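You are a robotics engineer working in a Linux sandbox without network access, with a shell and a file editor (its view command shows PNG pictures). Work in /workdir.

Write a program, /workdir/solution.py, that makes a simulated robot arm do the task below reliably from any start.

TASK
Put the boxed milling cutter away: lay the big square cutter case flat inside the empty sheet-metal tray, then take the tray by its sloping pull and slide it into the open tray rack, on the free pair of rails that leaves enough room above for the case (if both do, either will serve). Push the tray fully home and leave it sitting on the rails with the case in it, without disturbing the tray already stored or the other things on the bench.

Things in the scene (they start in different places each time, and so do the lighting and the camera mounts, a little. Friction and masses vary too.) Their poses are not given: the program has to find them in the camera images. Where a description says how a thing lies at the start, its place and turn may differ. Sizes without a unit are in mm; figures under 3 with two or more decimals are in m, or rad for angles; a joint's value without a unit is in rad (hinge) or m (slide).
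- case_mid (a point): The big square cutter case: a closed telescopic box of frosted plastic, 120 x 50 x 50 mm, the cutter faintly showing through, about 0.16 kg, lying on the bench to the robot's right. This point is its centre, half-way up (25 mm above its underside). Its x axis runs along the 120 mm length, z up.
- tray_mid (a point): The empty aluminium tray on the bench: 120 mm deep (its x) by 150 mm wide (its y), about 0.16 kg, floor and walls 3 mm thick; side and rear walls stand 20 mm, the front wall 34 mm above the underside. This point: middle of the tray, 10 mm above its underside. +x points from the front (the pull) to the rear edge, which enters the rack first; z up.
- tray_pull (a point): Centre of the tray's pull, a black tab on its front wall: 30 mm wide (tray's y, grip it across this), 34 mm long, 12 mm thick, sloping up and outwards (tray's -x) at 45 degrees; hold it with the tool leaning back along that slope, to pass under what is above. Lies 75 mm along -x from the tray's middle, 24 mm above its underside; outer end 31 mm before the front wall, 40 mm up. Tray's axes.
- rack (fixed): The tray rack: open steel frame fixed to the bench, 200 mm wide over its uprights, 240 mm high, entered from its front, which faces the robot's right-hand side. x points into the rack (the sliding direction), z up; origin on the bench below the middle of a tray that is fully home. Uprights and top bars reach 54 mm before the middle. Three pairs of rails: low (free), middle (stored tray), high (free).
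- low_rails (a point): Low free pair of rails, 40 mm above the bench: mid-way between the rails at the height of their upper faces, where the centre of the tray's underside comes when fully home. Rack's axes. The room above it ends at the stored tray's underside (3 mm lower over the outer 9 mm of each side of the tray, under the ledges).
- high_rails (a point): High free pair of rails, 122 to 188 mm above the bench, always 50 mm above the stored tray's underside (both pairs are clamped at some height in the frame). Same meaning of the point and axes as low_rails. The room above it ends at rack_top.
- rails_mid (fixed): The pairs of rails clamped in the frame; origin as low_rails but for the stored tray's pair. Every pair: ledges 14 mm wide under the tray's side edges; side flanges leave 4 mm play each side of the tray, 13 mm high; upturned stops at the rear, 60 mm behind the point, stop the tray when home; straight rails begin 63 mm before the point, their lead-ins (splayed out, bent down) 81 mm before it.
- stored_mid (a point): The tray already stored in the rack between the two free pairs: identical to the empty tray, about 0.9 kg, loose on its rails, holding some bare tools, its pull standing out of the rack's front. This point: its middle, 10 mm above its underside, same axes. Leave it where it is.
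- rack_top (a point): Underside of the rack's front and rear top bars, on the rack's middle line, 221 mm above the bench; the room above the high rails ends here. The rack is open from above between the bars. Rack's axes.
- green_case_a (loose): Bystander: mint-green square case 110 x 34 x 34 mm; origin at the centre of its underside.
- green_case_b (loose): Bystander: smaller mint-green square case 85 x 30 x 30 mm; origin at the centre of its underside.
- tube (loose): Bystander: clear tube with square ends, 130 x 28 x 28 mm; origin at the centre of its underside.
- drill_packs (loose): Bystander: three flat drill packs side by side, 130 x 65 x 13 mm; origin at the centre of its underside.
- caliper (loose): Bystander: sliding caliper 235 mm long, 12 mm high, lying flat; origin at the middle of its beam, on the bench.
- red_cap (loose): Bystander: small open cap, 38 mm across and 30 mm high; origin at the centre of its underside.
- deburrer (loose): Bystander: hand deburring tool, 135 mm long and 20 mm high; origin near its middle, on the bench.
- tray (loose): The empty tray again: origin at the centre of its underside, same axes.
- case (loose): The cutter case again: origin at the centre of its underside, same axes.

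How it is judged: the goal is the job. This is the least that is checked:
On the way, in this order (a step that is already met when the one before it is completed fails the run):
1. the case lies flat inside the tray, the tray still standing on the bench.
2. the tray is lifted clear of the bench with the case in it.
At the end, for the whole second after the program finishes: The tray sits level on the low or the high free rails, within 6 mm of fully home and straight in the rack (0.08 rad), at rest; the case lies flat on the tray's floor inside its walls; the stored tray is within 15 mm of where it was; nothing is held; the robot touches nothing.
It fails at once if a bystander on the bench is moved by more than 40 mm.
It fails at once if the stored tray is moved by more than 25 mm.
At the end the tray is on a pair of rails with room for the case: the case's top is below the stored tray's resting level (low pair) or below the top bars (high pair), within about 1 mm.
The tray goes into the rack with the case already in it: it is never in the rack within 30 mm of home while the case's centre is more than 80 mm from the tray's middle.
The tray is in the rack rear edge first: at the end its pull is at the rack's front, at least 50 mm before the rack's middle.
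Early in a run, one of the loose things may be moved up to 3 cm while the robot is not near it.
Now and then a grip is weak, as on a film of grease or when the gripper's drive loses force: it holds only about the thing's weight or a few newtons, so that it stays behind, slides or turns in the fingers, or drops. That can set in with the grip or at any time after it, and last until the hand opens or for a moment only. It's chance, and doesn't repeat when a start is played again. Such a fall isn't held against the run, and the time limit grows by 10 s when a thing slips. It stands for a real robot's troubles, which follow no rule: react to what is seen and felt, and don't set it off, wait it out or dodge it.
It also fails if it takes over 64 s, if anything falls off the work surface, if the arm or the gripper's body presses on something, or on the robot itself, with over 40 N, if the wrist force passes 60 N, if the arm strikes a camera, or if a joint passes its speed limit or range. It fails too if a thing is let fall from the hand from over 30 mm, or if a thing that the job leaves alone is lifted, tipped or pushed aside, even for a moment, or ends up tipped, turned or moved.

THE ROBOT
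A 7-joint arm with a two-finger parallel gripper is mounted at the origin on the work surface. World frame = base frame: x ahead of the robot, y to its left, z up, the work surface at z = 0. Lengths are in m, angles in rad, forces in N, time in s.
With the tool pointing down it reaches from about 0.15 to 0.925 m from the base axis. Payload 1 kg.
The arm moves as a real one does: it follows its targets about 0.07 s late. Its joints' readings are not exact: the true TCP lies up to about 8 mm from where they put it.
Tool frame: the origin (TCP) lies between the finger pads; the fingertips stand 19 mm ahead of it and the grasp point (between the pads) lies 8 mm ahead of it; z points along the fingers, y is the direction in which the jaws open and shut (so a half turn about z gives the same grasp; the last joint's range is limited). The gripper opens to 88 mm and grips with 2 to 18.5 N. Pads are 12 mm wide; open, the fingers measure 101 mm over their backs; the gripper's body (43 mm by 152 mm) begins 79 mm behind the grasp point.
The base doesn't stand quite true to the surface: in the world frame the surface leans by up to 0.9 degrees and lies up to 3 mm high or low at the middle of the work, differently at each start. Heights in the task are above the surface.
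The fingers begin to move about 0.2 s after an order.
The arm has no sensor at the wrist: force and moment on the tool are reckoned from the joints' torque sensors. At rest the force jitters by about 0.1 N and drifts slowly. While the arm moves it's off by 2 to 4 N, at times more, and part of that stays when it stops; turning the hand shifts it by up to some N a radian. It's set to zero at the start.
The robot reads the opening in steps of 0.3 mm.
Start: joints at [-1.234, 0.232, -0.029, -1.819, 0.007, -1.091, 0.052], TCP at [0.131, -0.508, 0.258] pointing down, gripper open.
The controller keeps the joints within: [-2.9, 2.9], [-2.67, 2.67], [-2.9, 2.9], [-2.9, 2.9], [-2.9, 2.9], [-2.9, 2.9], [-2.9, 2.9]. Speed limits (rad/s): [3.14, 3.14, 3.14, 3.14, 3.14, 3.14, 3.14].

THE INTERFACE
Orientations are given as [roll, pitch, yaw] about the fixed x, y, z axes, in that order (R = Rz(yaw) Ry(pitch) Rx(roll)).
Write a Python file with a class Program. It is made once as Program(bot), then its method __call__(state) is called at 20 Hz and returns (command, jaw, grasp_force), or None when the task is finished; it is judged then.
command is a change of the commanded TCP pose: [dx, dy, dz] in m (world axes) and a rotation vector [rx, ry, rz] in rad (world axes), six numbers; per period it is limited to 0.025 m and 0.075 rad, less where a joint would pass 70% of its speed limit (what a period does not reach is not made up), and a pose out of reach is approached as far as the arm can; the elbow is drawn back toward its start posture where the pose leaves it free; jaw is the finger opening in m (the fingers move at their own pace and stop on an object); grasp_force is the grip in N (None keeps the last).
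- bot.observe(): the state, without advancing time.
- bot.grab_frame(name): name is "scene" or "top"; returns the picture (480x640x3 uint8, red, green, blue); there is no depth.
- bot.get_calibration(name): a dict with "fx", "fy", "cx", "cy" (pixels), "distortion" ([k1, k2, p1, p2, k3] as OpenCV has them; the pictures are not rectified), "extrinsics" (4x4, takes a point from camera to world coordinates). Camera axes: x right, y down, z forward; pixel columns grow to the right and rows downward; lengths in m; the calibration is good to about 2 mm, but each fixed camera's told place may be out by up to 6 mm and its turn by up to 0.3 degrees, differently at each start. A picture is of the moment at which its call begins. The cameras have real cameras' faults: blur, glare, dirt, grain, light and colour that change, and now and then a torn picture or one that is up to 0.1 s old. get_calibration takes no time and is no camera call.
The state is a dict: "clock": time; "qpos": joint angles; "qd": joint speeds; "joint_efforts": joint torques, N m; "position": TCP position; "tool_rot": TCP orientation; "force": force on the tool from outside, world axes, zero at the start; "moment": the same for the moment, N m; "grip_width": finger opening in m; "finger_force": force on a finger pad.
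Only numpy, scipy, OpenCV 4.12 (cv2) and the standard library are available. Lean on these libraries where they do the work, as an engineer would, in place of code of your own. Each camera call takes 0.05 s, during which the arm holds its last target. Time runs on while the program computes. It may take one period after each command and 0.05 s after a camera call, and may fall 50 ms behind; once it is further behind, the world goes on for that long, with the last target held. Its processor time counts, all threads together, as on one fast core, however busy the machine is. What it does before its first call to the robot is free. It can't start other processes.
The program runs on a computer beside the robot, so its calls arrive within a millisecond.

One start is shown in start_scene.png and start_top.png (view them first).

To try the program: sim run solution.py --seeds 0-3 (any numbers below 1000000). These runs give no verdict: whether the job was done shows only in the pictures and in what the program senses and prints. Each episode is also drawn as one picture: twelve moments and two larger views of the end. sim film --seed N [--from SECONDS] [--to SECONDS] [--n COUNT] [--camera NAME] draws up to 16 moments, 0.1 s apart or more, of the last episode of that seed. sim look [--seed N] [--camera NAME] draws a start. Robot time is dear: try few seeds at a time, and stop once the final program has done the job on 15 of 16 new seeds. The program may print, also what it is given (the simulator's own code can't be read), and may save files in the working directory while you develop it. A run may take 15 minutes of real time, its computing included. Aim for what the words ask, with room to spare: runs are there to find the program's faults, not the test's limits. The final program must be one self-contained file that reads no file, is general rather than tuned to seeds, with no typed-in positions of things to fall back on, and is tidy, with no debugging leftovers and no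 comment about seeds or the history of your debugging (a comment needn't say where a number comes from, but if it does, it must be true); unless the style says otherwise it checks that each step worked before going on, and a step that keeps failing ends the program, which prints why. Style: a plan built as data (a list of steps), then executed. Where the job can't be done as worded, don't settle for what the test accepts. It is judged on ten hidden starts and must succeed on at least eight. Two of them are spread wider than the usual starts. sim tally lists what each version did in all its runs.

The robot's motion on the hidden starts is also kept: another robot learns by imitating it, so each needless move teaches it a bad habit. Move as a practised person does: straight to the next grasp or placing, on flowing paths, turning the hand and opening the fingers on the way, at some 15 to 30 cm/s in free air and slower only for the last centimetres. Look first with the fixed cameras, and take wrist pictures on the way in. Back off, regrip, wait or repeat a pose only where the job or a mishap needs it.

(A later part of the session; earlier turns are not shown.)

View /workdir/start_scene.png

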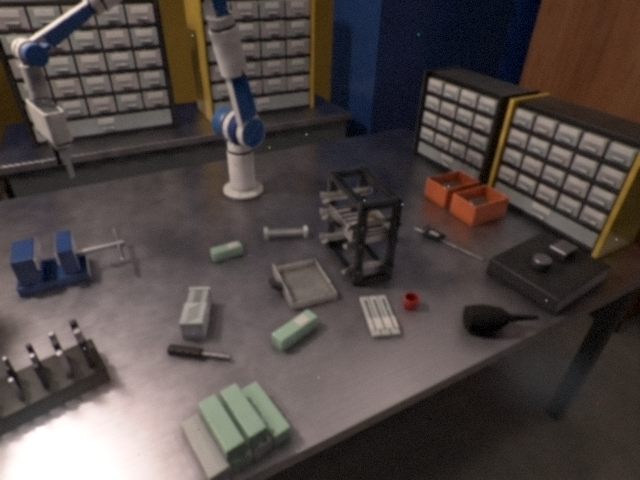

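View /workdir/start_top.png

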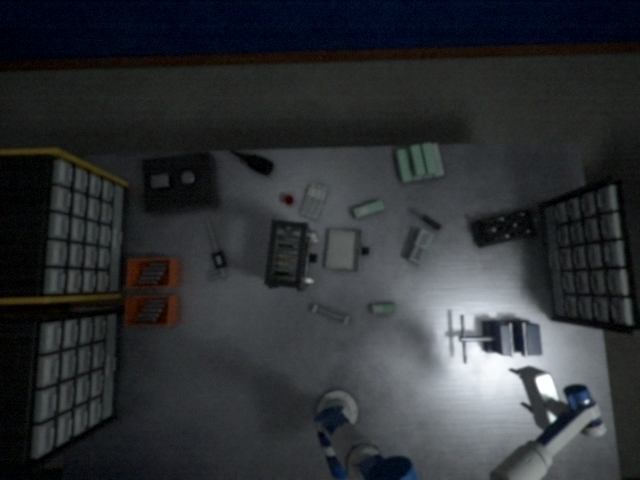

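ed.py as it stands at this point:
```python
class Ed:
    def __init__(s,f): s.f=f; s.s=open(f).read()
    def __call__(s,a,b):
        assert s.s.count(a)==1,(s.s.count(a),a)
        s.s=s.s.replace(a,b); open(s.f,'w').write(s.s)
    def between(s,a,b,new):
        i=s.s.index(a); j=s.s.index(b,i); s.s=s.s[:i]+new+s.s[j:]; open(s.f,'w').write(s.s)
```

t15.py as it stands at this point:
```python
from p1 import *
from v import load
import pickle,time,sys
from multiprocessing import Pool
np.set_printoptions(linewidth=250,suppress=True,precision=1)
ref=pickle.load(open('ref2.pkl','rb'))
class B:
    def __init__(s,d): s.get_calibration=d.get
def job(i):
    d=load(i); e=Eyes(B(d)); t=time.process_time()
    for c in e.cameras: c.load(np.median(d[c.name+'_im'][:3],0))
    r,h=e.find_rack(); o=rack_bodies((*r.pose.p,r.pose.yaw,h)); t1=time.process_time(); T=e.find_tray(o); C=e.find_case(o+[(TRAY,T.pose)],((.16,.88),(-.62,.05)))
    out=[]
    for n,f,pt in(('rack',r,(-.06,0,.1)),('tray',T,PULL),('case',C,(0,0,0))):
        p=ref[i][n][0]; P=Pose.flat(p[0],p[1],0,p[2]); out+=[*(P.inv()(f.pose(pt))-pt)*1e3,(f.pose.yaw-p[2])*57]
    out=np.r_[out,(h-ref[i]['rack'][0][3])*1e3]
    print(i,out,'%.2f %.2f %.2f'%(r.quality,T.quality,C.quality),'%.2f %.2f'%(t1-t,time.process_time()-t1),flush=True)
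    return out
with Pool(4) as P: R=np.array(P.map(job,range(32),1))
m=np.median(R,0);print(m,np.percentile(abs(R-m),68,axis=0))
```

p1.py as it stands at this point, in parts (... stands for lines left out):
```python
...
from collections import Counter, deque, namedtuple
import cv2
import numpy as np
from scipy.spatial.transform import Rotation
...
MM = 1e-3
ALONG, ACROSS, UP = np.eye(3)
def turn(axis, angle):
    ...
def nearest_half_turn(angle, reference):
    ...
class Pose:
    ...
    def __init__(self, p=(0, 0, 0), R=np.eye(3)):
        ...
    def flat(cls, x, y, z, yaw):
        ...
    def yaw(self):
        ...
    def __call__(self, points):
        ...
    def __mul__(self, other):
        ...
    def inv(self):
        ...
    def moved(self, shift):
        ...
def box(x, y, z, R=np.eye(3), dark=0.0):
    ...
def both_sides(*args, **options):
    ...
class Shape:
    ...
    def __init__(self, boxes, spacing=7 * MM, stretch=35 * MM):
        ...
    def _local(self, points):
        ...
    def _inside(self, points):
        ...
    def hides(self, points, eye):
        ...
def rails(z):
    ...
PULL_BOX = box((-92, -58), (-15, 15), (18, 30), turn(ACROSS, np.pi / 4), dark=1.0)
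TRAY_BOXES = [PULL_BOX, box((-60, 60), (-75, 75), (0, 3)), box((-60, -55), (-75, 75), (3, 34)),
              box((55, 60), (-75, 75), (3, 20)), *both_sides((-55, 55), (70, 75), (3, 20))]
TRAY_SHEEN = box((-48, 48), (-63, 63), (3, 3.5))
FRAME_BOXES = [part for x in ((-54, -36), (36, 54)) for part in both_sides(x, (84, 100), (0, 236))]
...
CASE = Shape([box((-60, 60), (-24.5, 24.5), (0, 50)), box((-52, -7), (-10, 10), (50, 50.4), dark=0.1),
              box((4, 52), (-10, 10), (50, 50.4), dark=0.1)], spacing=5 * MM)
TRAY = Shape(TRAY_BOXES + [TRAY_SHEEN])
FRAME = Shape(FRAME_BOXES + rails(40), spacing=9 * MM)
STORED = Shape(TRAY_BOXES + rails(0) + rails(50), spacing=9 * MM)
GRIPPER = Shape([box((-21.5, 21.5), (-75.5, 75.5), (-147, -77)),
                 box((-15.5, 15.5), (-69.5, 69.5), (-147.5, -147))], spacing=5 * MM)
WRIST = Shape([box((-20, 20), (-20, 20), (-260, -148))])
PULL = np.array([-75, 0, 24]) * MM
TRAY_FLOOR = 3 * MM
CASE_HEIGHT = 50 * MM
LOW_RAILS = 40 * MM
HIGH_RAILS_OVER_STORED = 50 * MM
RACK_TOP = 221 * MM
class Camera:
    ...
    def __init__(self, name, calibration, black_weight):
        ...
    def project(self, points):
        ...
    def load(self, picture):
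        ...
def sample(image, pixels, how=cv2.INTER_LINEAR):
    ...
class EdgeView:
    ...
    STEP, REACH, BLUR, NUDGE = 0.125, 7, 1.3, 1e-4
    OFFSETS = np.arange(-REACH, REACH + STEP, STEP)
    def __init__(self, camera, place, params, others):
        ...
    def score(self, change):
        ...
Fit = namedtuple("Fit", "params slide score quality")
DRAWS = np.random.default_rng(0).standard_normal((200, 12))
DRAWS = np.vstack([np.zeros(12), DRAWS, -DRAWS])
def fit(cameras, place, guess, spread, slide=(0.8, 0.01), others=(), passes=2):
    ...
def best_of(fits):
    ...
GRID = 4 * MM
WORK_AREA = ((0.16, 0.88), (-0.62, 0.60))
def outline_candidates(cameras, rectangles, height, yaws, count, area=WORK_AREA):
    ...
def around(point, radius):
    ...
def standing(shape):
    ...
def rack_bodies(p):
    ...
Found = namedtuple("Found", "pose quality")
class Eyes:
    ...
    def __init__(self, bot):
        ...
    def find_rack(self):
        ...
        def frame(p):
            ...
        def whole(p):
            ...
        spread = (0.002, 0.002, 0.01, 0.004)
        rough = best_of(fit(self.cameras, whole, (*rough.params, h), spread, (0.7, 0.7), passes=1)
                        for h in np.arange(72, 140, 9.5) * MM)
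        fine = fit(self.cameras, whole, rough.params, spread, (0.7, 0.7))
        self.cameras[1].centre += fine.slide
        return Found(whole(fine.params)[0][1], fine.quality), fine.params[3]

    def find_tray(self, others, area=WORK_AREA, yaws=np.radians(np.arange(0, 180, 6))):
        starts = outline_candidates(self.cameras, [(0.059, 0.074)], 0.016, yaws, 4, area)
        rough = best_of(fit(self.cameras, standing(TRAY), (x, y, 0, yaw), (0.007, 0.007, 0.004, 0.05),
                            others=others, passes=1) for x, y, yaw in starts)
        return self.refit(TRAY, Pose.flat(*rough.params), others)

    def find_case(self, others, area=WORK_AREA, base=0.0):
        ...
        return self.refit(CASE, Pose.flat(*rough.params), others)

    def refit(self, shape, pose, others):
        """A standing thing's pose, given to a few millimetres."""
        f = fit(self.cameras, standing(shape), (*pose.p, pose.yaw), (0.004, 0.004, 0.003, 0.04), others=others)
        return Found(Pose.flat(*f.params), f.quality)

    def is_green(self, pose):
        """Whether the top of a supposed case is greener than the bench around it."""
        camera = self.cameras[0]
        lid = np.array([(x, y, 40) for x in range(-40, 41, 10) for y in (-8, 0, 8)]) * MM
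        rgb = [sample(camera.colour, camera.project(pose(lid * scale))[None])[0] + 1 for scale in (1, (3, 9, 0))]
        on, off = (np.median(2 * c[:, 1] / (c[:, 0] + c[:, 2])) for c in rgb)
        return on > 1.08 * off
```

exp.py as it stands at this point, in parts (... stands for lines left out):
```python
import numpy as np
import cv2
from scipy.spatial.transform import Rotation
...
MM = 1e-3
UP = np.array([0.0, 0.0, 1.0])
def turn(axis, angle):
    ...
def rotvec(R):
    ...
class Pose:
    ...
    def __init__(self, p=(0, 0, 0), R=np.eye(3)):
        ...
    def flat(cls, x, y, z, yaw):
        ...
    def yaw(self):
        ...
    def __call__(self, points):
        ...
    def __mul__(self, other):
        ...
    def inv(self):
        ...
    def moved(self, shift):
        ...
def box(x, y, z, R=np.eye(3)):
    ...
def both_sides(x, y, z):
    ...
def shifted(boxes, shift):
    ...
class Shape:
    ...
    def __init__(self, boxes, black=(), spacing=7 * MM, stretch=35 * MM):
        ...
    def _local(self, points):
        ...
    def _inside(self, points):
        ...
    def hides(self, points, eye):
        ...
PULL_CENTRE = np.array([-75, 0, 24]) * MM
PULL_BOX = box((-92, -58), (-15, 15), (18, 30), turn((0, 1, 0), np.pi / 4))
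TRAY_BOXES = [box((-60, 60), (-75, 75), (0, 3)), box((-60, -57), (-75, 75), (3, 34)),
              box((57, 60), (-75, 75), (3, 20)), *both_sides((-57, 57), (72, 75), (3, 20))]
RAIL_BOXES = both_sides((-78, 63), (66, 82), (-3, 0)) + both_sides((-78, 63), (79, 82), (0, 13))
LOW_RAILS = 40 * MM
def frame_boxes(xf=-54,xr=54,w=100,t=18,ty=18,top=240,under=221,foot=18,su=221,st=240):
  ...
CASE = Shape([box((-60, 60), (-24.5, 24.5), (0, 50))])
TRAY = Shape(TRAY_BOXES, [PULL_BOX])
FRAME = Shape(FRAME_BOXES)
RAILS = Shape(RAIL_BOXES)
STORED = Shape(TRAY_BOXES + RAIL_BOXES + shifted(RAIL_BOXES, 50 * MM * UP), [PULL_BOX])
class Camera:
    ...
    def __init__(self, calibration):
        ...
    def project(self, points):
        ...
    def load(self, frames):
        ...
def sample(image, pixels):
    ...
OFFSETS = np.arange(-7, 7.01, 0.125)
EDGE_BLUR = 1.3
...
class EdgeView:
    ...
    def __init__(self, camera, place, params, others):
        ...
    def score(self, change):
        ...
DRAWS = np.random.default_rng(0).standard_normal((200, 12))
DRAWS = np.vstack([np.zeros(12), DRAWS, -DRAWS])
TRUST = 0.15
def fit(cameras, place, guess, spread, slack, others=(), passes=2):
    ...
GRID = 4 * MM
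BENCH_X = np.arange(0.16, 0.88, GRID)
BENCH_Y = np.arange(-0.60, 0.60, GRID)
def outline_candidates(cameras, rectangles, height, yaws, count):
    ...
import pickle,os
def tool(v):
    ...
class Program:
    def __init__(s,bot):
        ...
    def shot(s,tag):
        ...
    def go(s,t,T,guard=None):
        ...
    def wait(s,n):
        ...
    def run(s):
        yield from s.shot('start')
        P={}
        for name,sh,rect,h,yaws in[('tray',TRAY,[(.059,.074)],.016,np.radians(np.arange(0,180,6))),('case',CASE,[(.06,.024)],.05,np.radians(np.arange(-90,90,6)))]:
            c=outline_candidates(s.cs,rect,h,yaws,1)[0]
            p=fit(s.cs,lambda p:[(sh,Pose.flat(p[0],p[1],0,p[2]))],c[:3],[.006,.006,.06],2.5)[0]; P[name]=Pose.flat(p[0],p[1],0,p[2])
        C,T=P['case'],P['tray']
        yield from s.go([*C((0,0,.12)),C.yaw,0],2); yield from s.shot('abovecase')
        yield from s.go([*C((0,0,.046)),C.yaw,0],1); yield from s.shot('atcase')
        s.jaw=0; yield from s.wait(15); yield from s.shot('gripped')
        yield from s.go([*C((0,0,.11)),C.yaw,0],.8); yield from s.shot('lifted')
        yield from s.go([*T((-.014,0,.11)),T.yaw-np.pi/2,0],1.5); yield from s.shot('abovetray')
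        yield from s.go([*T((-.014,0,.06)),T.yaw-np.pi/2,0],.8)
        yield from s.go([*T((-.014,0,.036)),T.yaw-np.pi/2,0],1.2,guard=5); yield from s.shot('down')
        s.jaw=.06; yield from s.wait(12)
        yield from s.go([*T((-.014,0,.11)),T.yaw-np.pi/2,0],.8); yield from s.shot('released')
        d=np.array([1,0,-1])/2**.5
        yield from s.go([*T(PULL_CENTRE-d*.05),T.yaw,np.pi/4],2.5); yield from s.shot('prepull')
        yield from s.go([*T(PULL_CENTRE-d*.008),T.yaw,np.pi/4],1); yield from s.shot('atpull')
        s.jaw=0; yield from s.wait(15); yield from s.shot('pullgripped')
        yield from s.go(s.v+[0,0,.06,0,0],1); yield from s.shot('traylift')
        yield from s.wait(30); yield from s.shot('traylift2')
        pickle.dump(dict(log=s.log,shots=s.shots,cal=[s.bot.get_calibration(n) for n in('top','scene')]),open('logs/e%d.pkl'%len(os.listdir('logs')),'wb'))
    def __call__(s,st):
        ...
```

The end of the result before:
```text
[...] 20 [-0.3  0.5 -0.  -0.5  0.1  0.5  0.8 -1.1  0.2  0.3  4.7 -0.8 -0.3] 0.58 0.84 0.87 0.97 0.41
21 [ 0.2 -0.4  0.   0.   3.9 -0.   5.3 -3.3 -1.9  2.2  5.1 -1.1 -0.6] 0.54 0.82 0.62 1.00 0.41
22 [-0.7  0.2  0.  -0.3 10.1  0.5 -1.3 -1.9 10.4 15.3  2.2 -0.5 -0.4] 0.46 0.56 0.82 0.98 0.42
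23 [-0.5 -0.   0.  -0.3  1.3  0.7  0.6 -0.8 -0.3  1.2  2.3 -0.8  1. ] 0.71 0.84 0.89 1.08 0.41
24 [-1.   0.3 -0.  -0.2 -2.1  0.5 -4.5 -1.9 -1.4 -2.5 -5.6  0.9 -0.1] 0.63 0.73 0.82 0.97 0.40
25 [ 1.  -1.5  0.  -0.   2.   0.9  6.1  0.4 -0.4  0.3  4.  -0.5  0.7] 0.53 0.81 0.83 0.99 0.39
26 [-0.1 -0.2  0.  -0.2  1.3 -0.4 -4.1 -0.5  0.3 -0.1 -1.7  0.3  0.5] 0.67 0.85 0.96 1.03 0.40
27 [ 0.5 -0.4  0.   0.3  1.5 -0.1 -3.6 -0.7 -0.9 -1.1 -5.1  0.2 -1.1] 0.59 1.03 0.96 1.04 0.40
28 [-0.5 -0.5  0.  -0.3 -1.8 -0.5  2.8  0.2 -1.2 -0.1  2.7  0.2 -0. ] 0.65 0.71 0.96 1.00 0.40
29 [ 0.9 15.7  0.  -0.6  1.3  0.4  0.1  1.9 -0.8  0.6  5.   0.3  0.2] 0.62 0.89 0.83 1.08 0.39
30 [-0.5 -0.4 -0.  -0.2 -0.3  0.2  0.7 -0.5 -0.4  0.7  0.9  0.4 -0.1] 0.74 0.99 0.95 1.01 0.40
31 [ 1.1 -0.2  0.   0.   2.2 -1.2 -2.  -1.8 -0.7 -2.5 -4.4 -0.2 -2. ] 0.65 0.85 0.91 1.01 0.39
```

```bash
cd /workdir; export OMP_NUM_THREADS=1 OPENBLAS_NUM_THREADS=1
python3 - <<'E'
from ed import Ed
R=Ed('p1.py')
R.between("    def find_tray","    def is_green",'''    def find_tray(self, others, area=WORK_AREA, yaws=np.radians(np.arange(0, 180, 6)), base=0.0):
        starts = outline_candidates(self.cameras, [(0.059, 0.074)], base + 0.016, yaws, 3, area)
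        rough = best_of(fit(self.cameras, standing(TRAY), (x, y, base, yaw), (0.007, 0.007, 0.005, 0.05),
                            others=others, passes=1) for x, y, yaw in starts)
        return self.refit(TRAY, Pose.flat(*rough.params), others)

    def find_case(self, others, area=WORK_AREA, base=0.0, count=8):
        starts = outline_candidates(self.cameras, [(0.06, 0.024)], base + CASE_HEIGHT,
                                    np.radians(np.arange(-90, 90, 6)), count, area)
        fits = [fit(self.cameras, standing(CASE), (x, y, base, yaw), (0.007, 0.007, 0.005, 0.06),
                    others=others, passes=1) for x, y, yaw in starts]
        rough = max(fits, key=lambda f: f.quality * (not self.is_green(Pose.flat(*f.params))))
        return self.refit(CASE, Pose.flat(*rough.params), others)

    def refit(self, shape, pose, others):
        """A standing thing's pose, given to about a centimetre."""
        spread = (0.005, 0.005, 0.004, 0.04)
        rough = best_of(fit(self.cameras, standing(shape), (*pose((dx, dy, 0)), pose.yaw), spread,
                            others=others, passes=1) for dx in (-0.006, 0.006) for dy in (-0.005, 0.005))
        fine = fit(self.cameras, standing(shape), rough.params, spread, others=others, passes=1)
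        return Found(Pose.flat(*fine.params), fine.quality)

    def find_hand(self, expected, spread):
        f = fit(self.cameras, lambda p: [(GRIPPER, expected.moved(p))], np.zeros(3), np.full(3, spread),
                others=[(WRIST, expected)], passes=3)
        return Found(expected.moved(f.params), f.quality)

''')
E
cat > p2.py <<'E'


# ---------------------------------------------------------------- moving

PERIOD = 0.05
FINGERTIPS = 19 * MM


def tool_pose(v):
    """The TCP's pose for (x, y, z, heading, lean): jaws level, fingers leaning towards the heading."""
    return Pose(v[:3], turn(UP, v[3]) @ turn(ACROSS, -v[4]) @ np.diag([-1.0, 1, -1]))


def limited(vector, length):
    return vector * min(1.0, length / (np.linalg.norm(vector) + 1e-12))


class Arm:
    """Moves the TCP as a sum of smooth strokes; strokes that overlap in time round the corners.

    Targets are (x, y, z, heading, lean) in the cameras' frame.
    """

    def __init__(self, state):
        self.state = state
        self.offset = np.zeros(3)           # the cameras' frame minus the arm's readings
        self.sent = self.reading
        self.rest = np.r_[self.sent.p, self.sent.yaw % (2 * np.pi) - np.pi, 0.0]
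        self.strokes = []
        self.time = 0.0
        self.jaw = state["grip_width"]

    @property
    def reading(self):
        return Pose(self.state["position"], Rotation.from_euler("xyz", self.state["tool_rot"]).as_matrix())

    @property
    def hand(self):
        return self.reading.moved(self.offset)

    @property
    def goal(self):
        return self.rest + sum(change for _, _, change in self.strokes) + np.r_[self.offset, 0, 0]

    @property
    def time_left(self):
        return max([start + duration - self.time for start, duration, _ in self.strokes], default=0.0)

    def update(self, state):
        self.time += min(state["clock"] - self.state["clock"], 2 * PERIOD)
        self.state = state

    def by(self, change, speed=0.3, accel=1.2, delay=0.0, duration=None):
        """Add a stroke, and return how long it lasts."""
        change = np.r_[change, 0, 0][:5]
        distance, angle = np.linalg.norm(change[:3]), np.linalg.norm(change[3:])
        if duration is None:
            duration = max(1.5 * distance / speed, np.sqrt(6 * distance / accel),
                           1.5 * angle / 1.2, np.sqrt(angle), 0.2)
        self.strokes.append((self.time + delay, duration, change))
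        return duration

    def to(self, target, **pace):
        return self.by(np.asarray(target) - self.goal, **pace)

    def at(self, time):
        v = self.rest.copy()
        for start, duration, change in self.strokes:
            u = np.clip((time - start) / duration, 0, 1)
            v += u * u * (3 - 2 * u) * change
        return v

    def halt(self):
        self.rest, self.strokes = self.at(self.time), []

    def nudge(self, shift):
        self.rest[:3] += shift

    def resync(self):
        """At rest in free air: make up for whatever the controller has not followed."""
        self.sent = self.reading

    def command(self):
        target = tool_pose(self.at(self.time + PERIOD))
        shift = limited(target.p - self.sent.p, 0.024)
        spin = limited(Rotation.from_matrix(target.R @ self.sent.R.T).as_rotvec(), 0.072)
        self.sent = Pose(self.sent.p + shift, turn(spin, 1.0) @ self.sent.R)
        return np.r_[shift, spin]
E
cat > e2.py <<'E'
import pickle,os
np.set_printoptions(linewidth=250,suppress=True,precision=1)
DIR=np.array([1,0,-1])/2**.5
class Program:
    def __init__(s,bot):
        s.bot=bot; s.log=[]; s.shots=[]; s.eyes=Eyes(bot); s.arm=Arm(bot.observe()); s.g=s.run()
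    def look(s,n=1):
        fr=[]
        for c in s.eyes.cameras:
            c.load(np.median([s.bot.grab_frame(c.name) for _ in range(n)],0) if n>1 else s.bot.grab_frame(c.name)); fr.append(np.uint8(c.colour))
        s.shots.append((fr,s.arm.state,s.arm.offset.copy()))
    def wait(s,t):
        t+=s.arm.time
        while s.arm.time<t-1e-6: yield
    def done(s,extra=.1): yield from s.wait(s.arm.time_left+extra)
    def hand(s,sp=.004):
        a=s.arm; s.look(); a.resync(); f=s.eyes.find_hand(a.hand,sp); a.offset=f.pose.p-a.reading.p; print('%.2f hand'%a.state['clock'],a.offset*1e3,'%.2f'%f.quality)
        return [(GRIPPER,a.hand),(WRIST,a.hand)]
    def run(s):
        a,e=s.arm,s.eyes; s.look(3)
        r,h=e.find_rack(); o=rack_bodies((*r.pose.p,r.pose.yaw,h)); T=e.find_tray(o).pose; C=e.find_case(o+[(TRAY,T)],((.16,.88),(-.62,.05))).pose
        a.offset[2]=C.p[2]; yield
        hc=nearest_half_turn(C.yaw,np.pi); a.rest[3]%=2*np.pi
        a.to([*C((0,0,.095)),hc,0]); yield from s.done()
        o=s.hand(.008); C2=e.find_case(o,around(C.p,.07),C.p[2],2); print('case',(C2.pose.p-C.p)*1e3,'%.2f'%C2.quality); C=C2.pose;hc=nearest_half_turn(C.yaw,np.pi)
        a.to([*C((0,0,.055)),hc,0]); yield from s.done(0); a.jaw=0; yield from s.wait(.6)
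        s.look(); T2=e.find_tray([],around(T.p,.11),base=T.p[2]); print('tray',(T2.pose.p-T.p)*1e3,'%.2f'%T2.quality); T=T2.pose; yield
        a.by([0,0,.045]); yield from s.wait(.25); ht=T.yaw+np.pi/2
        a.to([*T((-.02,0,.1)),ht,0]); yield from s.done(); o=s.hand()
        H=a.hand; Ch=H*Pose((0,0,.055),np.diag([1.,-1,-1]))
        f=fit(e.cameras,lambda p:[(CASE,Ch*Pose((p[0],0,p[1])))],[0,0],[.005,.005],others=o); print('inhand',f.params*1e3,'%.2f'%f.quality)
        dy=T.inv()(Ch((f.params[0],0,0)))[1]-T.inv()(H.p)[1]
        a.to([*T((-.021,-dy,.07)),ht,0]); yield from s.done(-.15)
        a.to([*T((-.029,-dy,.052)),ht,0],duration=.9); f0=a.state['force'][2]
        while a.time_left>-.1:
            yield
            if a.state['force'][2]-f0>4: a.halt(); break
        print('down',T.inv()(a.hand.p)*1e3); a.jaw=.062; yield from s.wait(.4)
        a.by([0,0,.035]); yield from s.wait(.25); a.to([*T(PULL-DIR*.09),T.yaw,np.pi/4]); yield from s.done(-.55); a.jaw=.048
        a.to([*T(PULL-DIR*.047),T.yaw,np.pi/4],duration=.8); yield from s.done(); o=s.hand(.005)
        pl=lambda p:[(TRAY,T*Pose.flat(*p[:4])),(CASE,T*Pose.flat(*p[:4])*Pose.flat(p[4],p[5],.003,np.pi/2+p[6]))]
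        f=fit(e.cameras,pl,[0,0,0,0,-.029,0,0],[.003,.003,.003,.02,.005,.005,.03],others=o,passes=3); print('traycase',f.params*1e3,'%.2f'%f.quality); T=pl(f.params)[0][1]; cp=f.params[4:]
        a.to([*T(PULL-DIR*.0038+[OVER,0,DZ]),T.yaw,np.pi/4],speed=.08); yield from s.done(); print('F',a.state['force']); a.jaw=0; yield from s.wait(.55); print('F',a.state['force'],a.state['qpos'].round(1))
        G=a.hand.inv()*T
        a.by([0,0,.06],speed=.12,accel=.5); yield from s.done(0)
        th=0;cx=cp[0]
        for i in range(6):
            s.look(); H=a.hand
            def pl(p):
                P=H*G*Pose(PULL+[p[0],p[4],p[1]],turn(ACROSS,p[2]))*Pose(-PULL); return [(TRAY,P),(CASE,P*Pose.flat(p[3],cp[1],.003,np.pi/2+cp[2]))]
            f=best_of(fit(e.cameras,pl,[0,0,t,cx,0],[.002,.002,.06,.008,.002],others=[(GRIPPER,H)]) for t in(th,th+.1)); th,cx=f.params[2],f.params[3]
            print('%.2f droop'%a.state['clock'],f.params*1e3,'%.2f'%f.quality,a.state['finger_force'].__round__(1),a.state['moment']*100); yield from s.wait(.5)
        pickle.dump(dict(log=s.log,shots=s.shots,cams=[(c.focal,c.centre,c.radial,c.pose.p,c.pose.R) for c in e.cameras]),open('logs/e%d.pkl'%len(os.listdir('logs')),'wb'))
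    def __call__(s,st):
        s.arm.update(st); s.log.append((st,s.arm.at(s.arm.time)))
        if next(s.g,0)==0: return None
        return s.arm.command(),s.arm.jaw,18.5
OVER=.001;DZ=0
E
cat p1.py p2.py e2.py > exp.py; sim run exp.py --seeds 3,4,6 2>&1 | cut -c1-200; python3 t15.py | sort -n | cut -c1-120
```

```text
seed 3: ran (18.2 s, 1.4 s of it while the program computed)
  peaks (forces smoothed over 0.04 s; joint_speed as a share of its limit): {'wrist_N': 7.58, 'joint_speed': 0.21}
  printed:
    3.49 hand [3.8 1.8 4.5] 0.78
    case [-0.   0.8 -0.5] 0.84
    tray [ 0.   0.1 -0.2] 0.87
    7.05 hand [0.9 2.1 4.4] 0.73
    inhand [1.1 0.8] 0.56
    down [-27.9   1.2  58. ]
    11.20 hand [2.9 2.4 4.2] 0.92
    traycase [  1.1   0.    0.2   8.7 -30.3  -0.1   8.7] 0.81
    F [-0.2 -1.9 -1.5]
    F [ 0.1 -1.1 -1.6] [-0.6  0.9  0.2 -1.5  0.5 -1.3  0.7]
    13.60 droop [  1.8   0.1  47.7 -28.2   0.7] 0.74 18.9 [-87.1 -24.6  -2.4]
    14.15 droop [  1.7  -1.2  43.6 -28.    0.8] 0.75 18.9 [-83.7 -21.   -2.9]
    14.70 droop [  2.9   0.2  63.4 -29.9   0.7] 0.77 18.9 [-84.4 -22.9  -2. ]
    15.25 droop [  1.8  -1.1  34.1 -28.1   0.3] 0.76 18.9 [-84.5 -18.5  -1.1]
    15.80 droop [  2.1  -1.1  42.6 -28.3   0.5] 0.77 18.9 [-83.8 -22.1  -1.4]
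    16.35 droop [  2.4  -1.3  44.4 -28.5   0.7] 0.76 18.9 [-86.2 -22.2  -2. ]
seed 4: ran (18.22 s, 1.43 s of it while the program computed)
  peaks (forces smoothed over 0.04 s; joint_speed as a share of its limit): {'wrist_N': 7.62, 'joint_speed': 0.23}
  printed:
    3.62 hand [-4.1  5.  -4.9] 0.66
    case [-1.  -0.4 -0.7] 0.76
    tray [0.  0.2 0.2] 0.91
    7.08 hand [-4.7  5.6 -4.3] 0.49
    inhand [-1.1  0.8] 0.38
    down [-26.5  -1.3  56.1]
    11.28 hand [-5.9  5.4 -0.9] 0.70
    traycase [ -7.7  -0.9   0.2 -15.2 -26.1  -1.1 -11.3] 0.80
    F [1.3 2.3 0. ]
    F [ 1.4  3.3 -0.7] [-0.8  0.7  0.3 -1.8  0.9 -0.8  0.9]
    13.62 droop [  3.   -1.5  29.8 -23.9  -0.8] 0.77 19.1 [-62.2  39.5   0.5]
    14.18 droop [  3.4  -0.9  46.1 -24.6  -0.7] 0.77 19.1 [-58.7  39.5  -1.5]
    14.72 droop [  3.7  -0.6  44.9 -24.8  -1.1] 0.77 19.1 [-53.3  37.2  -5.5]
    15.28 droop [  3.   -2.2  20.1 -23.8  -1.3] 0.75 19.1 [-55.6  34.6  -7.7]
    15.82 droop [  3.   -1.8  27.7 -23.6  -1.3] 0.75 19.1 [-52.1  34.3  -7.1]
    16.38 droop [  3.   -1.2  33.6 -24.   -1.3] 0.77 19.1 [-53.9  34.5  -5.5]
seed 6: ran (18.82 s, 1.32 s of it while the program computed)
  peaks (forces smoothed over 0.04 s; joint_speed as a share of its limit): {'wrist_N': 11.39, 'joint_speed': 0.25}
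  printed:
    3.92 hand [ 2.6 -2.1 -2.8] 0.57
    case [-0.1 -0.2  0.2] 0.69
    tray [ 0.3  0.2 -0.1] 1.03
    7.58 hand [-3.   0.3 -3.6] 0.52
    inhand [-0.   1.7] 0.43
    down [-27.3  -0.6  55.7]
    11.78 hand [-3.8  1.2 -1. ] 0.73
    traycase [ -0.4   1.2  -0.6   0.3 -26.7  -2.    0.3] 0.92
    F [ 0.6 -3.4  4. ]
    F [-0.1 -2.5  2.4] [-0.6  0.6  0.2 -2.1  0.8 -0.9  0.6]
    14.22 droop [  4.7   0.4 -39.7 -26.1  -3.2] 0.67 0.0 [-0.7 15.4  6.3]
    14.78 droop [  3.3  -1.4 170.5 -30.1  -2.7] 0.74 0.0 [ 7.5 19.2  3.6]
    15.32 droop [  2.9  -0.  165.8 -29.6  -2.4] 0.72 0.0 [17.2 21.9 -1.1]
    15.88 droop [  1.8  -2.2 267.9 -30.9  -2.7] 0.73 0.0 [ 19.2  22.3 -10.6]
    16.43 droop [  2.3  -2.  324.7 -32.2  -2.6] 0.75 0.0 [19.6 25.1 -4.4]
    16.98 droop [  2.6  -1.5 332.3 -32.8  -3. ] 0.76 0.0 [18.8 23.1 -5.6]
seed 3 drawn, picture: /workdir/pics/film_37_3.png
seed 4 drawn, picture: /workdir/pics/film_37_4.png
seed 6 drawn, picture: /workdir/pics/film_37_6.png
3 run
0 [-0.6  0.2  0.  -0.1 -0.6 -1.4 -2.3 -0.2  1.1 -2.5 -5.1  0.  -7.3] 0.61 0.82 0.85 1.02 0.42
[ 0.   0.1  0.  -0.2  0.6 -0.3 -1.  -0.6 -0.4 -0.7 -2.2 -0.  -0.1] [0.7 0.5 0.  0.3 1.3 1.  2.9 1.5 1.2 1.7 4.9 0.6 1. ]
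1 [ 0.7  1.1  0.  -0.4  0.4 -0.5 -3.6 -1.3 -0.4 -1.  -2.6 -0.2  0.9] 0.58 0.92 0.96 0.96 0.42
2 [ 0.2 -0.1  0.  -0.   0.  -1.8 -2.2 -3.1  0.7 -2.7 -7.1  0.2  0.9] 0.57 1.03 0.77 1.05 0.41
3 [-0.8  0.1  0.   0.2 -1.2  1.  -2.3  2.1  0.9 -0.5 -5.2 -0.8  0.3] 0.66 0.74 0.91 1.00 0.41
4 [-1.  -0.5  0.  -0.5  0.3 -0.1  0.5 -0.7 -0.4 -2.2 -3.3 -0.4 -0.5] 0.61 0.91 1.00 0.98 0.41
5 [ 0.4  0.6  0.  -0.6  1.   1.3  1.8  1.2 -0.7 -0.5  1.3  0.8 -1.2] 0.76 0.91 0.62 0.91 0.41
6 [ 0.6  0.   0.  -0.1  1.1 -0.7 -0.9 -2.  -0.6 -1.5 -3.3  0.   0.5] 0.77 1.05 0.93 0.90 0.41
7 [-1.   0.6 -0.  -0.2 -0.8 -1.7 -5.7  1.  -5.7 -3.9 -9.2 -0.4  2.9] 0.55 0.74 0.87 1.01 0.41
8 [-0.6  0.1  0.   0.3 -2.1 -0.9 -3.9  0.3 -0.4 -1.6 -4.2  0.5  3.5] 0.53 0.65 0.90 0.90 0.39
9 [-0.4 -0.6  0.   0.1 -1.  -1.5 -3.6 -0.1 -1.7 -1.4 -5.4  0.1 -0.1] 0.60 0.91 0.85 0.99 0.41
10 [ -0.5 -14.    0.   -0.   -0.8  -1.8  -0.4  -1.9   0.3   0.3   1.4   0.4  -0.7] 0.61 0.75 0.85 0.98 0.41
11 [ 1.1  0.2  0.  -0.2  0.2  1.  -0.1  0.1 -0.  -0.1  1.5 -0.3 -1.5] 0.59 0.92 0.79 0.91 0.41
12 [ 0.2  0.3  0.  -0.4  0.7 -0.2  2.5 -0.5  0.8  1.1  3.6 -1.1 -0.9] 0.76 0.97 0.85 0.81 0.39
13 [ 0.2  0.4 -0.  -0.5  1.5  0.1  0.6 -1.4 -0.4 -0.1  1.  -0.5 -0.2] 0.65 0.95 0.91 1.00 0.42
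14 [ 0.1  0.5  0.  -0.6  1.5  0.4 -6.5 -3.  -0.9 -0.9 -8.2  1.3 -0.9] 0.62 0.86 0.73 0.91 0.42
15 [-0.9  0.9  0.  -0.2 -0.3 -0.5  4.8  0.2  0.5 -1.   0.4  0.6  0.2] 0.68 0.79 0.85 0.88 0.41
16 [ 0.4  0.7  0.  -0.1  1.  -0.5 -3.2 -0.4 -0.6 -2.1 -4.5 -0.1  0.7] 0.52 0.99 0.80 0.89 0.40
17 [ 0.5 -0.1  0.   0.   2.6 -0.4 -0.7 -4.1  2.   1.   4.1 -0.   0.2] 0.59 0.83 0.81 1.01 0.42
18 [ -0.5   0.5   0.   -0.2  -2.   -0.6  -5.1  -0.4  -3.9  -4.2 -10.9  -1.2  -1.3] 0.66 0.72 0.83 0.87 0.42
19 [ 0.1  0.3  0.  -0.4  0.8 -0.8 -1.6 -0.6 -2.2 -2.  -4.4  1.1 -1.2] 0.76 0.96 0.87 0.93 0.42
20 [-0.3  0.5 -0.  -0.5  0.   0.6  0.6 -1.2  0.1  0.3  4.9 -0.8 -0.3] 0.58 0.84 0.87 0.88 0.39
21 [ 0.2 -0.4  0.   0.   3.8 -0.2  5.4 -3.  -1.6  2.5  5.6 -1.1 -0.6] 0.54 0.82 0.62 0.94 0.41
22 [-0.7  0.2  0.  -0.3 10.   0.2 -1.  -1.8 10.5 15.3  2.2 -0.6 -0.4] 0.46 0.56 0.82 0.97 0.43
23 [-0.5 -0.   0.  -0.3  1.2  0.6  0.7 -0.8 -0.4  1.2  2.3 -0.9  1. ] 0.71 0.83 0.89 1.03 0.44
24 [-1.   0.3 -0.  -0.2 -2.   0.7 -4.8 -2.1 -1.4 -2.4 -5.6  0.8 -0.1] 0.63 0.73 0.82 0.89 0.43
25 [ 1.  -1.5  0.  -0.   1.7  0.8  6.2  0.6 -0.3  0.2  4.1 -0.2  0.7] 0.53 0.81 0.84 0.97 0.43
26 [-0.1 -0.2  0.  -0.2  1.6 -0.8 -3.9 -0.4  0.2 -0.2 -1.7  0.2  0.5] 0.67 0.85 0.95 1.02 0.44
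27 [ 0.5 -0.4  0.   0.3  1.4 -0.2 -3.6 -0.5 -0.6 -1.2 -4.8  0.2 -1.1] 0.59 1.03 0.96 1.03 0.44
28 [-0.5 -0.5  0.  -0.3 -1.8 -1.7  4.4 -0.9 -1.2  0.   2.8  0.2 -0. ] 0.65 0.71 0.96 0.97 0.43
29 [ 0.9 15.7  0.  -0.6  1.1  0.1 -0.   2.6 -0.6  0.5  5.2  0.3  0.2] 0.62 0.87 0.83 1.04 0.41
30 [-0.5 -0.4 -0.  -0.2 -0.3  0.6 -0.  -0.5 -0.4  0.7  0.9  0.4 -0.1] 0.74 0.99 0.95 1.01 0.43
31 [ 1.1 -0.2  0.   0.   2.2 -1.1 -1.9 -3.  -0.7 -2.5 -4.4 -0.2 -2. ] 0.65 0.84 0.92 1.01 0.43
```

```bash
cd /workdir; ls logs; cat > lg.py <<'E'
import pickle,sys,numpy as np
np.set_printoptions(linewidth=250,suppress=True,precision=1)
L=pickle.load(open(sys.argv[1],'rb'))
for st,v in L['log']:
    if float(sys.argv[2])<=st['clock']<=float(sys.argv[3]): print('%.2f'%st['clock'],st['position']*1e3,(st['position']-v[:3])*1e3,st['force'],st['moment']*100,'%.1f %.1f'%(st['grip_width']*1e3,st['finger_force']))
E
python3 lg.py logs/e4.pkl 12.8 14.3; echo; python3 lg.py logs/e3.pkl 7.7 9.3
```

View /workdir/pics/film_37_6.png

```text
e0.pkl
e1.pkl
e2.pkl
e3.pkl
e4.pkl
12.82 [455.1 -68.   26.9] [-0.3 -0.2 -0.1] [ 0.6 -3.4  4. ] [42.2 41.1 19.9] 48.1 0.2
12.88 [455.1 -68.   26.8] [-0.3 -0.3 -0.2] [ 0.7 -3.2  3.8] [44.5 40.9 16.8] 48.1 0.2
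12.93 [455.1 -68.   26.8] [-0.3 -0.3 -0.3] [ 0.6 -3.3  3.9] [44.1 40.2 14.5] 48.1 0.2
12.97 [455.1 -68.   26.7] [-0.3 -0.3 -0.4] [ 0.9 -3.2  4. ] [45.  39.2 12.4] 48.1 0.2
13.03 [455.  -68.   26.6] [-0.3 -0.3 -0.4] [ 0.8 -3.2  3.8] [41.9 38.3 14.3] 48.1 0.2
13.07 [454.8 -67.9  26.5] [-0.6 -0.2 -0.5] [ 0.6 -3.1  3.3] [32.7 39.5 16. ] 44.0 0.2
13.12 [454.7 -67.9  26.4] [-0.7 -0.2 -0.6] [ 0.5 -3.2  3.2] [33.  39.5 16. ] 36.5 0.2
13.18 [454.5 -67.8  26.4] [-0.9 -0.1 -0.7] [ 1.5 -2.8  2.3] [28.1 41.6  1. ] 30.0 18.7
13.22 [454.6 -67.8  26.4] [-0.8 -0.  -0.7] [ 1.  -2.7  1.5] [23.3 50.8  4.9] 30.0 18.7
13.28 [454.6 -67.8  26.4] [-0.8 -0.  -0.6] [ 1.  -2.6  1.2] [19.2 48.2  8.8] 30.0 18.7
13.32 [454.6 -67.7  26.5] [-0.8 -0.  -0.5] [ 1.1 -2.6  1. ] [15.3 46.5  8.1] 30.0 18.7
13.38 [454.5 -67.7  26.6] [-0.9  0.  -0.4] [-0.1 -2.5  2.4] [27.  48.7 21.4] 30.0 14.8
13.43 [454.8 -67.8  26.8] [-0.5 -0.1 -0.8] [ 1.1 -2.4  1.3] [11.9 35.   5.2] 30.0 12.3
13.47 [455.  -67.9  27.4] [-0.4 -0.1 -2. ] [ 0.7 -2.2  1.1] [ 9.6 33.8 10.2] 30.0 12.1
13.53 [455.1 -67.9  28.5] [-0.3 -0.2 -3.5] [ 1.  -2.4  0.8] [ 5.7 32.2 10.2] 30.0 12.0
13.57 [455.1 -67.9  30.9] [-0.3 -0.2 -4.6] [ 0.9 -3.1  0.9] [ 4.7 32.3 21.4] 30.0 12.0
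13.62 [455.1 -67.9  34.2] [-0.3 -0.2 -5.4] [ 0.8 -2.7  0.9] [ 2.4 28.3 18.1] 30.0 12.0
13.68 [455.1 -68.   38.2] [-0.3 -0.2 -6. ] [ 0.8 -2.7  1.4] [14.6 31.7 18.9] 30.0 12.0
13.72 [455.1 -68.   42.9] [-0.3 -0.3 -6.4] [ 1.4 -2.3  0.5] [-4.1 19.1  1.3] 29.7 12.0
13.78 [455.  -68.   47.9] [-0.3 -0.2 -6.6] [-0.  -2.   1.8] [10.3 25.3 16.6] 24.1 0.0
13.82 [455.1 -68.1  53.2] [-0.3 -0.4 -6.6] [-0.  -1.9  2.2] [18.9 28.  21.6] 8.9 0.0
13.88 [455.  -68.1  58.6] [-0.3 -0.4 -6.4] [ 0.7 -2.8  2. ] [12.1 22.6 15.6] 3.0 0.0
13.93 [454.9 -68.1  63.8] [-0.5 -0.4 -6.2] [ 0.6 -2.8  1. ] [-6.1 12.4 14.8] 1.2 0.0
13.97 [454.6 -68.   68.8] [-0.7 -0.3 -5.8] [ 0.3 -2.1  1.1] [-4.8 13.9 15.1] 0.6 0.0
14.03 [454.4 -67.9  73.5] [-1.  -0.1 -5.3] [ 0.4 -1.9  1.2] [-0.9 16.4 12.4] 0.6 0.0
14.07 [454.5 -67.8  77.7] [-0.9 -0.1 -4.5] [ 0.3 -1.4  1.3] [ 0.2 15.1  6.6] 0.6 0.0
14.12 [454.6 -67.9  81.4] [-0.7 -0.1 -3.4] [ 0.4 -1.3  1.4] [ 0.7 17.6  8. ] 0.6 0.0
14.18 [454.8 -67.9  84.3] [-0.6 -0.2 -2.2] [ 0.4 -1.1  1.5] [ 3.6 17.   4.2] 0.6 0.0
14.22 [455.  -68.   86.2] [-0.4 -0.3 -0.8] [ 0.2 -0.8  1.3] [-0.7 15.4  6.3] 0.6 0.0

7.72 [ 629.5 -116.3   66.6] [0.8 0.2 1.5] [ 3.5  0.2 -3. ] [  1.8 -59.6   0.7] 49.9 18.5
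7.78 [ 629.3 -116.6   65.5] [1.  0.4 1.9] [ 3.7  0.1 -3.3] [  3.5 -66.3   1.2] 49.9 18.5
7.83 [ 629.  -116.8   64.2] [1.  0.8 2.1] [ 4.4  0.1 -3.2] [  2.5 -70.9   1.3] 49.9 18.5
7.88 [ 628.6 -117.    62.6] [0.9 1.1 2. ] [ 4.6  0.5 -3.3] [  8.1 -78.9   0.1] 49.9 18.5
7.92 [ 628.2 -117.3   61. ] [0.9 1.4 1.8] [ 4.4  0.9 -2.9] [ 13.9 -71.8  -4.8] 49.9 18.5
7.97 [ 627.8 -117.8   59.4] [0.8 1.5 1.6] [ 4.4  1.  -3.1] [ 15.4 -73.5  -2.6] 49.9 18.5
8.03 [ 627.4 -118.4   57.9] [0.7 1.3 1.4] [ 4.6  1.3 -2.9] [ 20.3 -75.5  -8. ] 49.9 18.5
8.07 [ 627.4 -118.9   57.2] [1.  1.2 1.8] [3.  2.8 7.2] [ 59.6 -59.1  -4.9] 49.9 18.5
8.12 [ 627.8 -119.3   57.2] [1.3 0.8 1.8] [3.1 2.7 6.4] [ 49.5 -53.7  -6.4] 49.9 18.5
8.18 [ 627.9 -119.5   57.2] [1.4 0.7 1.8] [3.2 3.2 6. ] [ 51.8 -54.8  -4.8] 49.9 18.5
8.22 [ 628.  -119.6   57.2] [1.5 0.6 1.8] [3.7 3.5 5.7] [ 51.8 -58.9  -7.5] 49.9 18.5
8.28 [ 628.  -119.7   57.2] [1.5 0.5 1.8] [4.  3.6 5.5] [ 50.9 -61.1  -8.4] 49.9 18.5
8.32 [ 628.2 -119.8   56.8] [1.7 0.4 1.4] [5.1 3.1 0.7] [ 46.2 -84.2  -6.6] 53.8 0.7
8.38 [ 627.8 -120.1   56.2] [1.3 0.1 0.8] [ 4.8  1.9 -1. ] [ 29.9 -81.1  -8.3] 59.1 0.2
8.43 [ 627.6 -120.5   55.8] [ 1.1 -0.3  0.4] [ 5.2  2.7 -0.2] [ 41.6 -87.5  -7.6] 60.9 0.5
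8.47 [ 627.4 -120.7   55.5] [ 1.  -0.6  0.2] [ 5.1  2.7 -0.3] [ 42.2 -84.8  -8.5] 61.8 0.5
8.53 [ 627.3 -120.8   55.5] [ 0.8 -0.7 -1.3] [ 5.4  2.7 -0.7] [ 40.8 -90.4  -8.4] 61.8 0.5
8.57 [ 626.6 -121.    55.5] [ 0.1 -0.9 -4.9] [ 5.8  1.8 -2.1] [ 30.  -97.3  -4.2] 62.1 0.3
8.62 [ 625.3 -121.    56.8] [-1.2 -0.9 -8.9] [ 5.5  1.2 -2.5] [ 20.8 -93.   -1.2] 62.1 0.3
8.68 [ 623.9 -121.2   60.4] [ -2.6  -1.  -11.3] [ 5.   0.3 -2.6] [  5.6 -91.1   1.5] 62.1 0.0
8.72 [ 623.8 -121.4   66.3] [ -2.7  -1.2 -11.6] [ 4.1 -0.2 -2.1] [ -2.3 -74.7   3.8] 62.1 0.0
8.78 [ 624.5 -121.5   73.3] [ -1.9  -1.2 -10.2] [ 3.7 -0.5 -1.7] [ -5.7 -67.    5.8] 62.1 0.0
8.82 [ 625.2 -121.5   80.3] [-0.9 -0.8 -7.6] [ 3.1 -1.8 -1.6] [-26.1 -58.1  13.9] 62.1 0.0
8.88 [ 625.8 -121.5   86. ] [ 0.1 -0.1 -4.2] [ 3.6 -1.4 -0.5] [-18.7 -60.2   9.5] 62.1 0.0
8.93 [ 626.  -121.5   89.6] [ 0.9  0.9 -0.7] [ 3.1 -1.7  0.2] [-27.2 -48.7  12.4] 62.1 0.0
8.97 [ 625.9 -121.6   91.2] [1.5 1.9 0.9] [ 3.4 -1.5 -0.5] [-22.7 -57.   10.7] 62.1 0.0
9.03 [ 625.2 -122.3   91.8] [1.7 2.7 1.5] [ 3.6 -0.8 -0.7] [-14.3 -61.4   7.8] 62.1 0.0
9.07 [ 624.3 -123.5   91.6] [1.7 3.1 1.3] [ 3.8 -1.3 -0.4] [-19.8 -60.9   8. ] 62.1 0.0
9.12 [ 623.1 -125.2   91.1] [1.7 3.3 0.8] [ 3.7 -0.1  0.4] [ -3.  -52.9   0. ] 62.1 0.0
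9.18 [ 622.  -127.1   90.7] [1.7 3.4 0.5] [3.2 0.4 0.9] [  4.6 -42.   -4.2] 62.1 0.0
9.22 [ 620.8 -129.1   90.5] [1.8 3.5 0.3] [4.  0.8 1.7] [ 12.  -47.2  -9.6] 62.1 0.0
9.28 [ 619.5 -131.3   90.3] [2.  3.7 0.2] [ 3.  -0.1  0.3] [ -4.  -44.6  -3.1] 62.1 0.0
```

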